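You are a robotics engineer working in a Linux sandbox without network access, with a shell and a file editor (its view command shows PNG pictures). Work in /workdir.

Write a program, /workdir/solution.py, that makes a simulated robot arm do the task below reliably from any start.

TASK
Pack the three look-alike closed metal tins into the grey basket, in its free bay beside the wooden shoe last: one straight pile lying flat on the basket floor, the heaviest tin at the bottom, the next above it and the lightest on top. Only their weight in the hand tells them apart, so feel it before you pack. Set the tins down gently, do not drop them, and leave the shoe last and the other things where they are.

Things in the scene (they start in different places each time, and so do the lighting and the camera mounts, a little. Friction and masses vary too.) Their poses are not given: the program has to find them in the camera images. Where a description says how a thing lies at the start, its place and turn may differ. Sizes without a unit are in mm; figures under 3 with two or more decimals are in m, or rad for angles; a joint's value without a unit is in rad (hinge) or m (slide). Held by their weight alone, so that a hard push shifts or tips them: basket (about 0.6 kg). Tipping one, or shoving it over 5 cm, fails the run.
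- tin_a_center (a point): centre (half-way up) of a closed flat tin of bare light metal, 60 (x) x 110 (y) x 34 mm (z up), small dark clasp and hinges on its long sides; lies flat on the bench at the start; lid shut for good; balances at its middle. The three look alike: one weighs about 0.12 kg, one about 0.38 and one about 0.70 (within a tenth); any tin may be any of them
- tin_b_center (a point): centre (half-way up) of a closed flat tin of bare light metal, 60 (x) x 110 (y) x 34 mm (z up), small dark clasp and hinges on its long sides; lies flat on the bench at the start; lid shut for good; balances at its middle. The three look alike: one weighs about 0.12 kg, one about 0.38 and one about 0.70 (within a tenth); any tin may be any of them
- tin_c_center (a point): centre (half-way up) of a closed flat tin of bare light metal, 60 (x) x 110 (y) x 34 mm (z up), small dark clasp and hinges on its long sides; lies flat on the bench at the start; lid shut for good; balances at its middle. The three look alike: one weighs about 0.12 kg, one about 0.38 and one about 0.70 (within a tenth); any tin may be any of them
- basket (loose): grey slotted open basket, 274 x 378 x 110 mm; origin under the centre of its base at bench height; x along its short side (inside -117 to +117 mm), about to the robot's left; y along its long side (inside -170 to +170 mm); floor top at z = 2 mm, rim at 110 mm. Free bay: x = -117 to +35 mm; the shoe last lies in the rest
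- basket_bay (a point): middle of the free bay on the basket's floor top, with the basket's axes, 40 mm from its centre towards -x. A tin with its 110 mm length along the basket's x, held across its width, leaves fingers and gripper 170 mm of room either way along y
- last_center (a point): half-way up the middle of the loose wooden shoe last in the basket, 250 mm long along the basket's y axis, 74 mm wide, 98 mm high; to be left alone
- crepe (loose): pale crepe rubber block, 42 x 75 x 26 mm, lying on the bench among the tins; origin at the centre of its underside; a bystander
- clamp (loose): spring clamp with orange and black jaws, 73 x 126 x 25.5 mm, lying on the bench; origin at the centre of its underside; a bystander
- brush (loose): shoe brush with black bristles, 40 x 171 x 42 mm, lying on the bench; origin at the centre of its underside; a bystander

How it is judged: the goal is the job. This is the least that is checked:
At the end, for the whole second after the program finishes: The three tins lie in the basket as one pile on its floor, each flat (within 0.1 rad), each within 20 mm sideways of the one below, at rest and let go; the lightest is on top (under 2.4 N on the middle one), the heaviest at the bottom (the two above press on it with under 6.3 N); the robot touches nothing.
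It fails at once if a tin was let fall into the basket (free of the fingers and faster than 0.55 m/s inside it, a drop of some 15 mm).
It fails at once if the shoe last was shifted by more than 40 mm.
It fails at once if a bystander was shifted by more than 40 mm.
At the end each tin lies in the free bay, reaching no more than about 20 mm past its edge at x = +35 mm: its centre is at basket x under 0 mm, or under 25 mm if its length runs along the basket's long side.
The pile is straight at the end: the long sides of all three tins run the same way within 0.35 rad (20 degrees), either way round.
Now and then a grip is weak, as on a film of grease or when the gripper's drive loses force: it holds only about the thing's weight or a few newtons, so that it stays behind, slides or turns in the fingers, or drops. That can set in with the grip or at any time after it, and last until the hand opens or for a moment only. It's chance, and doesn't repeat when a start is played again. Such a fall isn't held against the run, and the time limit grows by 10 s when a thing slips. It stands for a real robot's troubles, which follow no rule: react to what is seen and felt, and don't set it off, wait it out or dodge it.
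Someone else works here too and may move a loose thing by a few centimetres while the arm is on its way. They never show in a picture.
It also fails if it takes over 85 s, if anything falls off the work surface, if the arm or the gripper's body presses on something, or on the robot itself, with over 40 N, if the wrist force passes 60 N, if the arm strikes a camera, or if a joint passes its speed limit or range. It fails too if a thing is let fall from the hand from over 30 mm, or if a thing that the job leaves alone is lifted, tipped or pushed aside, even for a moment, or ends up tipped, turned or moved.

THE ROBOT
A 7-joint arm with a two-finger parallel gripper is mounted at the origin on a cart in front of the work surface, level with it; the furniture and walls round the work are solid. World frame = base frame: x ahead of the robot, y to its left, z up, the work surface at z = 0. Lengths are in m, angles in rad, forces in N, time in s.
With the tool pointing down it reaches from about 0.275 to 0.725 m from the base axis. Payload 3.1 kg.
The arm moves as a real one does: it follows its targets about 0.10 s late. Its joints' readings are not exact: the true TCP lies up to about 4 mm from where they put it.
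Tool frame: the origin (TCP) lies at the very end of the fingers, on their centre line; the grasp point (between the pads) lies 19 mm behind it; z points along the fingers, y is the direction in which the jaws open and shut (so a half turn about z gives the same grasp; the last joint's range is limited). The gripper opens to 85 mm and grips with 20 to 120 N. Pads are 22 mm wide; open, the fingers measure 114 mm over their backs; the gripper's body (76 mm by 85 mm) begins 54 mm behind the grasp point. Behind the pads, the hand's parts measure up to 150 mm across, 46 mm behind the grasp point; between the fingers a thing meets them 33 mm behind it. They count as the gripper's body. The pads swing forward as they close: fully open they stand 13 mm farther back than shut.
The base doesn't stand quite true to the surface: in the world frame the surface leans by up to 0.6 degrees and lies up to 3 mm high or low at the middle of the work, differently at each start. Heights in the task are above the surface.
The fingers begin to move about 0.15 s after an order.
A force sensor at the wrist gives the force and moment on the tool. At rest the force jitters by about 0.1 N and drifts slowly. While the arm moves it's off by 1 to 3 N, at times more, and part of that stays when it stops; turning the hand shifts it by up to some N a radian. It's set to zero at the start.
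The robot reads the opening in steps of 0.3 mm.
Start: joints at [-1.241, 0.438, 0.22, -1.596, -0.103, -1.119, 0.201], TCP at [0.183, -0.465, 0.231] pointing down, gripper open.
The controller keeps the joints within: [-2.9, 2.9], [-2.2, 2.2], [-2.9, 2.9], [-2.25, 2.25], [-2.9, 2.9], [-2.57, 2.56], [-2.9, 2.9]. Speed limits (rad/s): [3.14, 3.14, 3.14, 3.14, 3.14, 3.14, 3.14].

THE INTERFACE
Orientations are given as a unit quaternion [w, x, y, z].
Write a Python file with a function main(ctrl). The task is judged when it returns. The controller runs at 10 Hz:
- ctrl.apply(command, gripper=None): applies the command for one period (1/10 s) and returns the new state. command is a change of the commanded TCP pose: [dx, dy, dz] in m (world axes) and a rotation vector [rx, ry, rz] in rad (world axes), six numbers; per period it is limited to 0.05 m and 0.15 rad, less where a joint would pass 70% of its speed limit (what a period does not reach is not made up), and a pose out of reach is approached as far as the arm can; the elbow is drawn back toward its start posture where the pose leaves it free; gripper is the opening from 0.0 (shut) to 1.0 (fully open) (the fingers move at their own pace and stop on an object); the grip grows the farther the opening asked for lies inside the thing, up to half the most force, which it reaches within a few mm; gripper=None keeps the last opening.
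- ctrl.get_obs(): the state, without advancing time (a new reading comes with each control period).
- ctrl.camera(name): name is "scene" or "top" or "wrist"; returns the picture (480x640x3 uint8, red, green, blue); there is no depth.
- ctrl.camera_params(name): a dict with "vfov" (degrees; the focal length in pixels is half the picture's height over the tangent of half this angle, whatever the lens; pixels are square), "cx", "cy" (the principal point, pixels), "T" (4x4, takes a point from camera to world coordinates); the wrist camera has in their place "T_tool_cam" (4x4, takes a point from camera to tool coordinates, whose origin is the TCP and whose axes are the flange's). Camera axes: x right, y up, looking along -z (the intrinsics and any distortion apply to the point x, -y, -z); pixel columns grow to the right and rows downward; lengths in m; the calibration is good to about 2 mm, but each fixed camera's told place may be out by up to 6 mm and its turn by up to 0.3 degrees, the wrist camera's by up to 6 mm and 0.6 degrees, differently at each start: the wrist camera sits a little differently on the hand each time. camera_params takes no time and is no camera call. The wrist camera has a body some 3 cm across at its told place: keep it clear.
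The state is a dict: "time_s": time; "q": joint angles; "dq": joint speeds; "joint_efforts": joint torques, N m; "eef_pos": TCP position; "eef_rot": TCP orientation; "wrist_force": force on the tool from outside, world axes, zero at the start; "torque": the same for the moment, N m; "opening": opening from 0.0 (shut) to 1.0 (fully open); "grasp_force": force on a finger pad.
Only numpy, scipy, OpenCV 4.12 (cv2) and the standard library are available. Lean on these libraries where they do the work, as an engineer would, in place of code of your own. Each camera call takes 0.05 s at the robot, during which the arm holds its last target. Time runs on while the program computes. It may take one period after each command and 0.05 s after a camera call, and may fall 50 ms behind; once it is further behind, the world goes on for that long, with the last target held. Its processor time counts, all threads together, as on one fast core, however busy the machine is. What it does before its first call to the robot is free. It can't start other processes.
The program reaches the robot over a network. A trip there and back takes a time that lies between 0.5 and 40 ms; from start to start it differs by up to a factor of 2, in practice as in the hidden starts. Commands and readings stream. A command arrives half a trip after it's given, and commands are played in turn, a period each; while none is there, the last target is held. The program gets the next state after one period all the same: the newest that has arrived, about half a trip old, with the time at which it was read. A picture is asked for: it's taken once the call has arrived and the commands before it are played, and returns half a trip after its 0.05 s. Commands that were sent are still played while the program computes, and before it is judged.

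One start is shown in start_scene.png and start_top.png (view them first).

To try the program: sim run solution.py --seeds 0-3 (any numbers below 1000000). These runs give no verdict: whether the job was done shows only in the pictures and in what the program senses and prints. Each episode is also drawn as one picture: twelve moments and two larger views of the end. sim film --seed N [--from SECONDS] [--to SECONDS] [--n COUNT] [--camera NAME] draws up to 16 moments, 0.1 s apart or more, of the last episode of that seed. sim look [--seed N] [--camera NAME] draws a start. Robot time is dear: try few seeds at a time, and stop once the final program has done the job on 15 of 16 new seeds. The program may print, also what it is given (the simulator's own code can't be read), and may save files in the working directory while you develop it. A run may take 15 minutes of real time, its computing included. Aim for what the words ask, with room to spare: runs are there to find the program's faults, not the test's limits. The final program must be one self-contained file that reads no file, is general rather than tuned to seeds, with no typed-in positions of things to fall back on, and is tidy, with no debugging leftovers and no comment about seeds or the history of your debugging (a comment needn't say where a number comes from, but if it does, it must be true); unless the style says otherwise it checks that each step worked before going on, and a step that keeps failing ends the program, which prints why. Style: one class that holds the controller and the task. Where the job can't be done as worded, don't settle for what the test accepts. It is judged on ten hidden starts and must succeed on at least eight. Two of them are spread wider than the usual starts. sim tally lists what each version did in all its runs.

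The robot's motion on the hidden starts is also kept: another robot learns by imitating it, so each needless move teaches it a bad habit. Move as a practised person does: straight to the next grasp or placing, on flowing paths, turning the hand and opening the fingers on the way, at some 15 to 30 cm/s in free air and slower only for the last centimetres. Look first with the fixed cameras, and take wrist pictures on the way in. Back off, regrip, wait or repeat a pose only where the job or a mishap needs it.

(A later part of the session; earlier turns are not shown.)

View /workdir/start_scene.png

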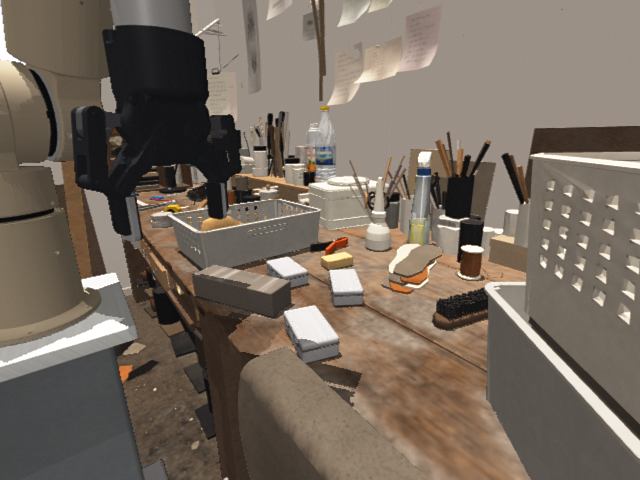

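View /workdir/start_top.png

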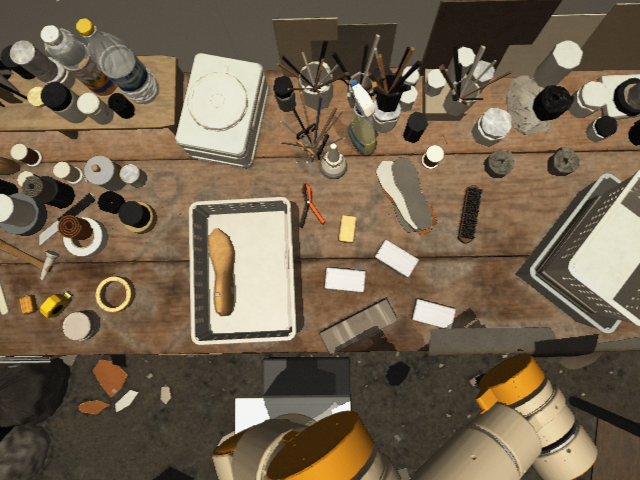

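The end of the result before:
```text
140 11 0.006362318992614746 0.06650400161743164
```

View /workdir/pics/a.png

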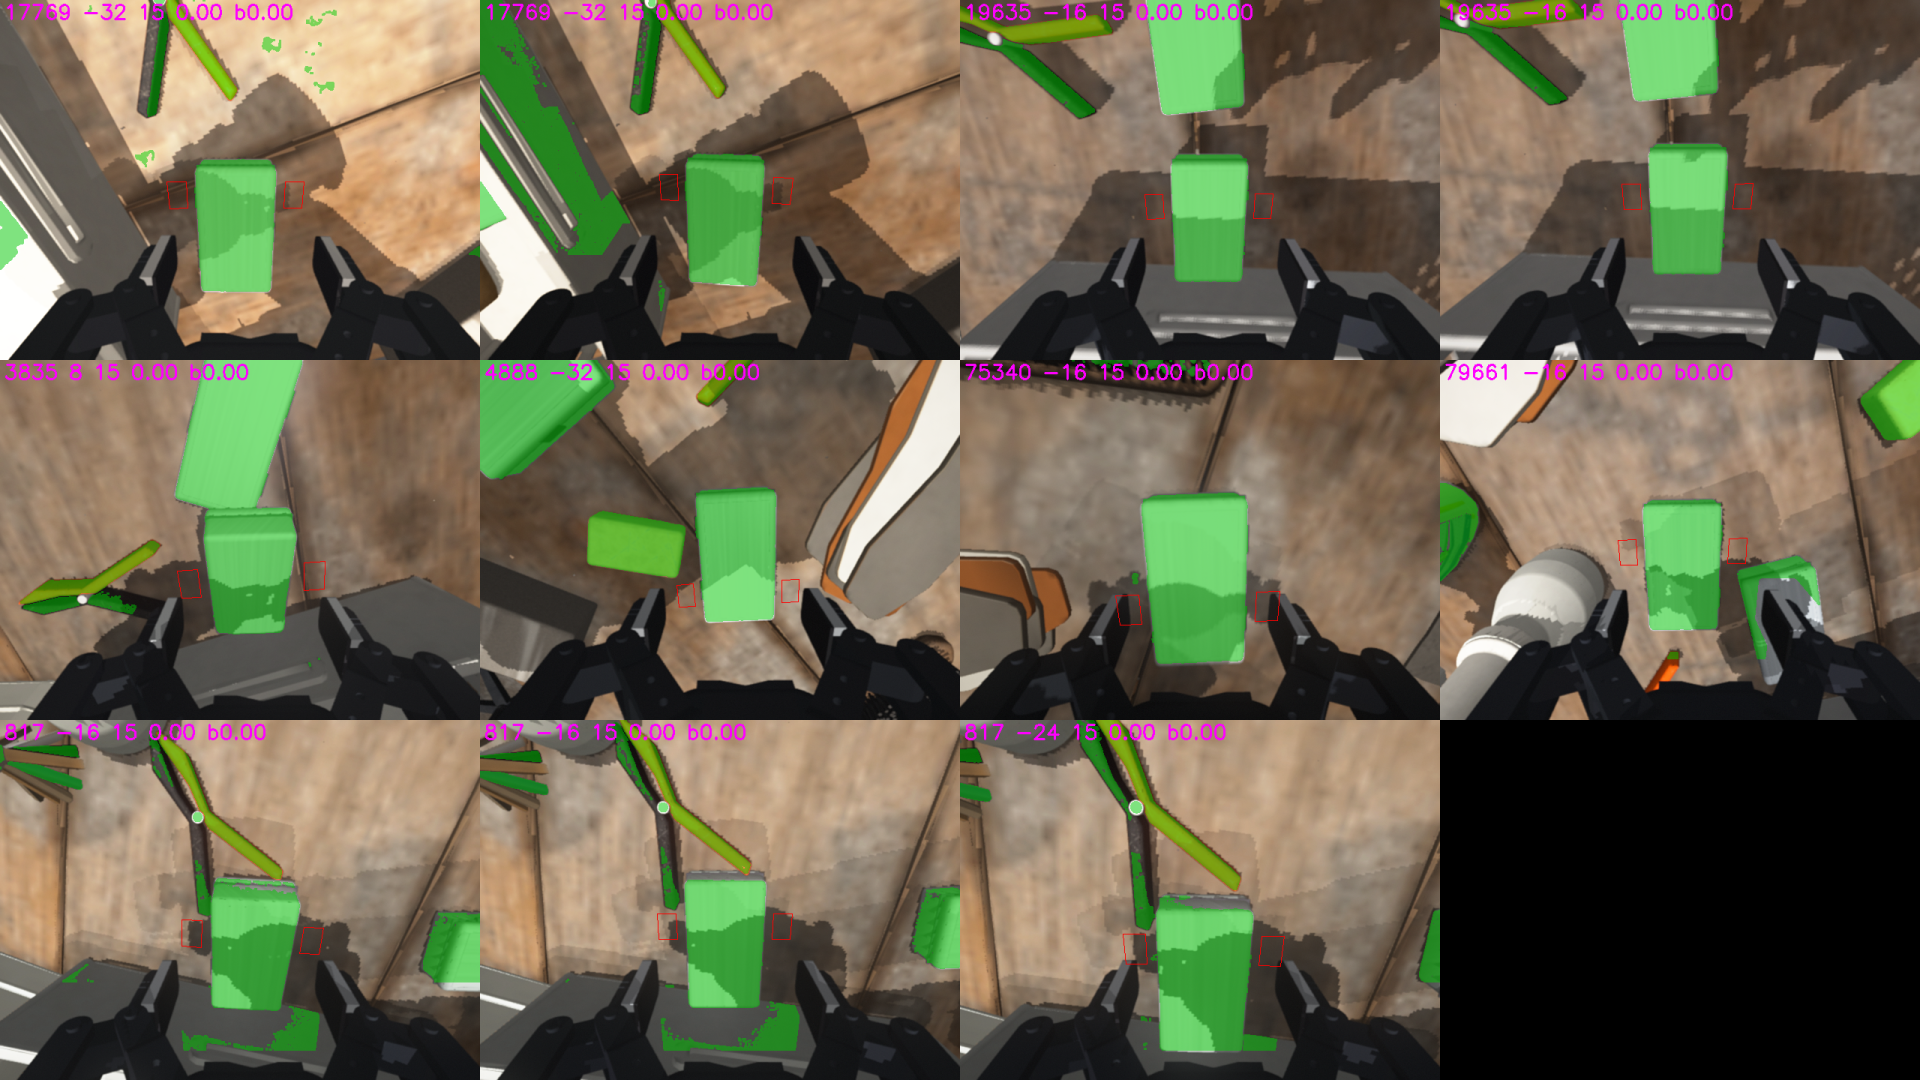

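```bash
cd /workdir; cat solution.py devtail.py > dev.py; sim run dev.py --seeds 39 | grep -v drawn; sim run dev.py --seeds 8 | grep -v drawn; sed -i 's/^NDROP=.*/NDROP=1; PROB=1; RANGE=(.085,.11)/' inj.py; cat solution.py devtail.py inj.py > devi.py; sim run devi.py --seeds 37 | grep -v drawn;  sim run devi.py --seeds 40-42 | grep -v drawn
```

```text
seed 39: ran (38.54 s, 0.08 s of it while the program computed)
  peaks (forces smoothed over 0.04 s; joint_speed as a share of its limit): {'wrist_N': 20.29, 'joint_speed': 0.38}
  printed:
    A tin weighs 7.3 N: the heaviest.
      [9.6] set down dz 3.1 peak 7
      [10.7] piled, in basket [  -41.2    -0.8   -88.7 -3137.5]
    A tin weighs 1.2 N: the lightest.
      [16.9] set down dz -0.0 peak 13
      [18.8] grasp shifted [-32.   0. -12.  -0.   0.   0.] room 252.3 blocked 0.00 0.015
      [19.2] grasp shifted [-32.   0. -12.   0.   0.   0.] room 252.8 blocked 0.00 0.015
    A tin weighs 4.0 N: the middle.
      [27.1] set down dz -1.5 peak 7
      [28.0] piled, in basket [-41.5  -0.3 -56.1   8.5]
      [31.9] GRIP FORCE DROP 16.881255470216274 pack
      [36.1] set down dz 2.4 peak 15
      [37.2] piled, in basket [  -41.2    -1.4   -19.7 -3128.5]
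    Done: the three tins are piled in the basket.
    key 4888 mount [-3.7  2.8  0.2]
1 run
seed 8: ran (38.92 s, 0.15 s of it while the program computed)
  peaks (forces smoothed over 0.04 s; joint_speed as a share of its limit): {'wrist_N': 23.15, 'joint_speed': 0.38}
  printed:
    A tin weighs 6.7 N: the heaviest.
      [10.5] set down dz -0.6 peak 8
      [11.6] piled, in basket [ -40.4    0.4  -91.7 3141. ]
      [13.5] grasp shifted [  -32.     -0.    -12.  -3141.6     0.      0. ] room 6.4 blocked 0.00 0.015
    A tin weighs 1.4 N: the lightest.
      [17.7] set down dz -0.0 peak 21
    A tin weighs 3.5 N: the middle.
      [27.5] set down dz -2.3 peak 5
      [28.4] piled, in basket [ -43.2    0.6  -60.  3136.3]
      [30.2] grasp shifted [ 24.   0. -12.  -0.   0.   0.] room 4.2 blocked 0.00 0.015
      [36.4] set down dz 1.3 peak 15
      [37.5] piled, in basket [ -40.1    0.3  -24.7 3126.9]
    Done: the three tins are piled in the basket.
    key 17769 mount [ 0.3 -2.  -1.2]
1 run
seed 37: ran (68.23 s, 2.12 s of it while the program computed)
  peaks (forces smoothed over 0.04 s; joint_speed as a share of its limit): {'wrist_N': 29.92, 'joint_speed': 0.38}
  printed:
    A tin weighs 6.9 N: the heaviest.
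      [11.3] set down dz -7.0 peak 6
      [12.4] piled, in basket [ -40.7   40.3  -98.  3138.5]
    A tin weighs 1.3 N: the lightest.
      [19.2] set down dz -0.1 peak 12
    A tin weighs 4.0 N: the middle.
      [25.6] INJECT at basket x -121 z 165 pile 1
      [25.8] GRIP FORCE DROP 0.0 pack
    Mishap: the tin slipped out.
      [27.8] stray wrist [  -52.7   146.7    30.4     0.5    15.2 -1381.7]
      [27.8] stray wrist [  -41.9    38.6    13.5 -3137.5     0.      0. ]
      [29.4] stray wrist [  -52.3   141.     30.9     8.4     0.  -1570.8]
      [29.4] grasp shifted [  -0.    -5.9   -1.2    0.     0.  1770.8] room -19.4 blocked 0.00 0.015
    Mishap: the fingers struck something.
      [34.9] stray wrist [  -52.6   145.3    31.2     1.2     0.  -1570.8]
      [34.9] stray wrist [  -42.3    42.3    12.1 -3139.9     0.      0. ]
      [36.4] stray wrist [  -52.6   145.1    30.7     6.6     0.  -1570.8]
      [36.4] grasp shifted [ -16.    -5.9   -1.2   -0.     0.  1770.8] room -23.4 blocked 0.00 0.015
      [45.0] set down dz 24.4 peak 11
      [49.1] stray wrist [-409.3  131.1   13.1 -969.8    0.     0. ]
      [54.5] aim [-6.5 -2.8  0.   0. ]
      [56.8] set down dz 2.0 peak 6
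      [57.7] piled, in basket [-43.4  46.3 -62.   -3.6]
      [65.7] set down dz -1.8 peak 6
      [66.8] piled, in basket [-42.7  45.2 -29.9  -2.6]
    Done: the three tins are piled in the basket.
    key 93138 mount [ 0.9 -1.3  3.9]
1 run
seed 40: ran (43.37 s, 0.92 s of it while the program computed)
  peaks (forces smoothed over 0.04 s; joint_speed as a share of its limit): {'wrist_N': 25.58, 'joint_speed': 0.24}
  printed:
    A tin weighs 7.0 N: the heaviest.
      [10.9] set down dz -2.7 peak 12
      [12.0] piled, in basket [  -40.3    -1.2   -93.7 -3138.7]
    A tin weighs 1.2 N: the lightest.
      [17.4] set down dz 0.1 peak 12
    A tin weighs 3.4 N: the middle.
      [23.6] INJECT at basket x -128 z 165 pile 1
      [23.8] GRIP FORCE DROP 0.0 pack
    Mishap: the tin slipped out.
      [25.8] stray wrist [  -34.1    -8.7    49.5 -2834.1     0.      0. ]
      [27.3] stray wrist [  -34.7    -7.4    50.5 -2825.2     0.      0. ]
      [33.1] set down dz 0.3 peak 6
      [34.0] piled, in basket [ -40.3   -2.3  -59.4 3127.4]
      [40.8] set down dz 0.8 peak 14
      [42.0] piled, in basket [ -40.3   -2.5  -24.5 3119.4]
    Done: the three tins are piled in the basket.
    key 22071 mount [-0.2 -3.7  4.2]
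seed 41: ran (64.93 s, 0.97 s of it while the program computed)
  peaks (forces smoothed over 0.04 s; joint_speed as a share of its limit): {'wrist_N': 22.35, 'joint_speed': 0.6}
  printed:
    A tin weighs 3.9 N: the middle.
      [6.1] set down dz 0.1 peak 9
    A tin weighs 1.1 N: the lightest.
      [11.8] set down dz -0.0 peak 17
    A tin weighs 6.7 N: the heaviest.
      [21.1] set down dz -1.0 peak 2
      [22.2] piled, in basket [  -37.7    20.4   -92.  -3139.4]
      [28.4] INJECT at basket x -128 z 165 pile 1
      [28.6] GRIP FORCE DROP 0.0 pack
    Mishap: the tin slipped out.
      [30.7] stray wrist [  -47.1   100.8    30.7   -29.3     0.  -1570.8]
      [30.7] stray wrist [ -37.5   20.7   21.9 3137.7    0.     0. ]
      [31.9] stray wrist [  -48.5    99.6    33.6   -30.9     0.  -1570.8]
      [41.4] set down dz 21.0 peak 6
      [45.4] stray wrist [-516.6  212.3   13.1  109.3    0.     0. ]
      [54.2] set down dz -2.4 peak 3
      [55.1] piled, in basket [  -37.4    22.5   -60.4 -3141.3]
      [62.5] set down dz 2.3 peak 9
      [63.6] piled, in basket [  -39.9    22.9   -24.1 -3139.1]
    Done: the three tins are piled in the basket.
    key 60598 mount [-4.7  0.1 -3.9]
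seed 42: ran (44.13 s, 0.88 s of it while the program computed)
  peaks (forces smoothed over 0.04 s; joint_speed as a share of its limit): {'wrist_N': 31.31, 'joint_speed': 0.33}
  printed:
    A tin weighs 6.7 N: the heaviest.
      [10.4] set down dz 2.3 peak 7
      [11.5] piled, in basket [  -42.7    -0.8   -88.7 -3128.2]
    A tin weighs 1.4 N: the lightest.
      [17.1] set down dz 0.1 peak 17
    A tin weighs 3.7 N: the middle.
      [24.3] INJECT at basket x -121 z 165 pile 1
      [24.5] GRIP FORCE DROP 0.0 pack
    Mishap: the tin slipped out.
      [26.5] stray wrist [-48.3 -11.   53.  280.1   0.    0. ]
      [27.9] stray wrist [-48.6 -10.2  55.1 283.8   0.    0. ]
      [27.9] grasp shifted [   8.     0.   -12.  3141.6    0.     0. ] room 40.2 blocked 0.00 0.015
      [33.7] set down dz -0.2 peak 4
      [34.6] piled, in basket [  -42.5    -1.5   -54.9 -3134. ]
      [41.7] set down dz 1.4 peak 7
      [42.7] piled, in basket [  -42.4     0.5   -19.5 -3135. ]
    Done: the three tins are piled in the basket.
    key 41684 mount [-0.6 -2.1 -0.3]
3 run
```

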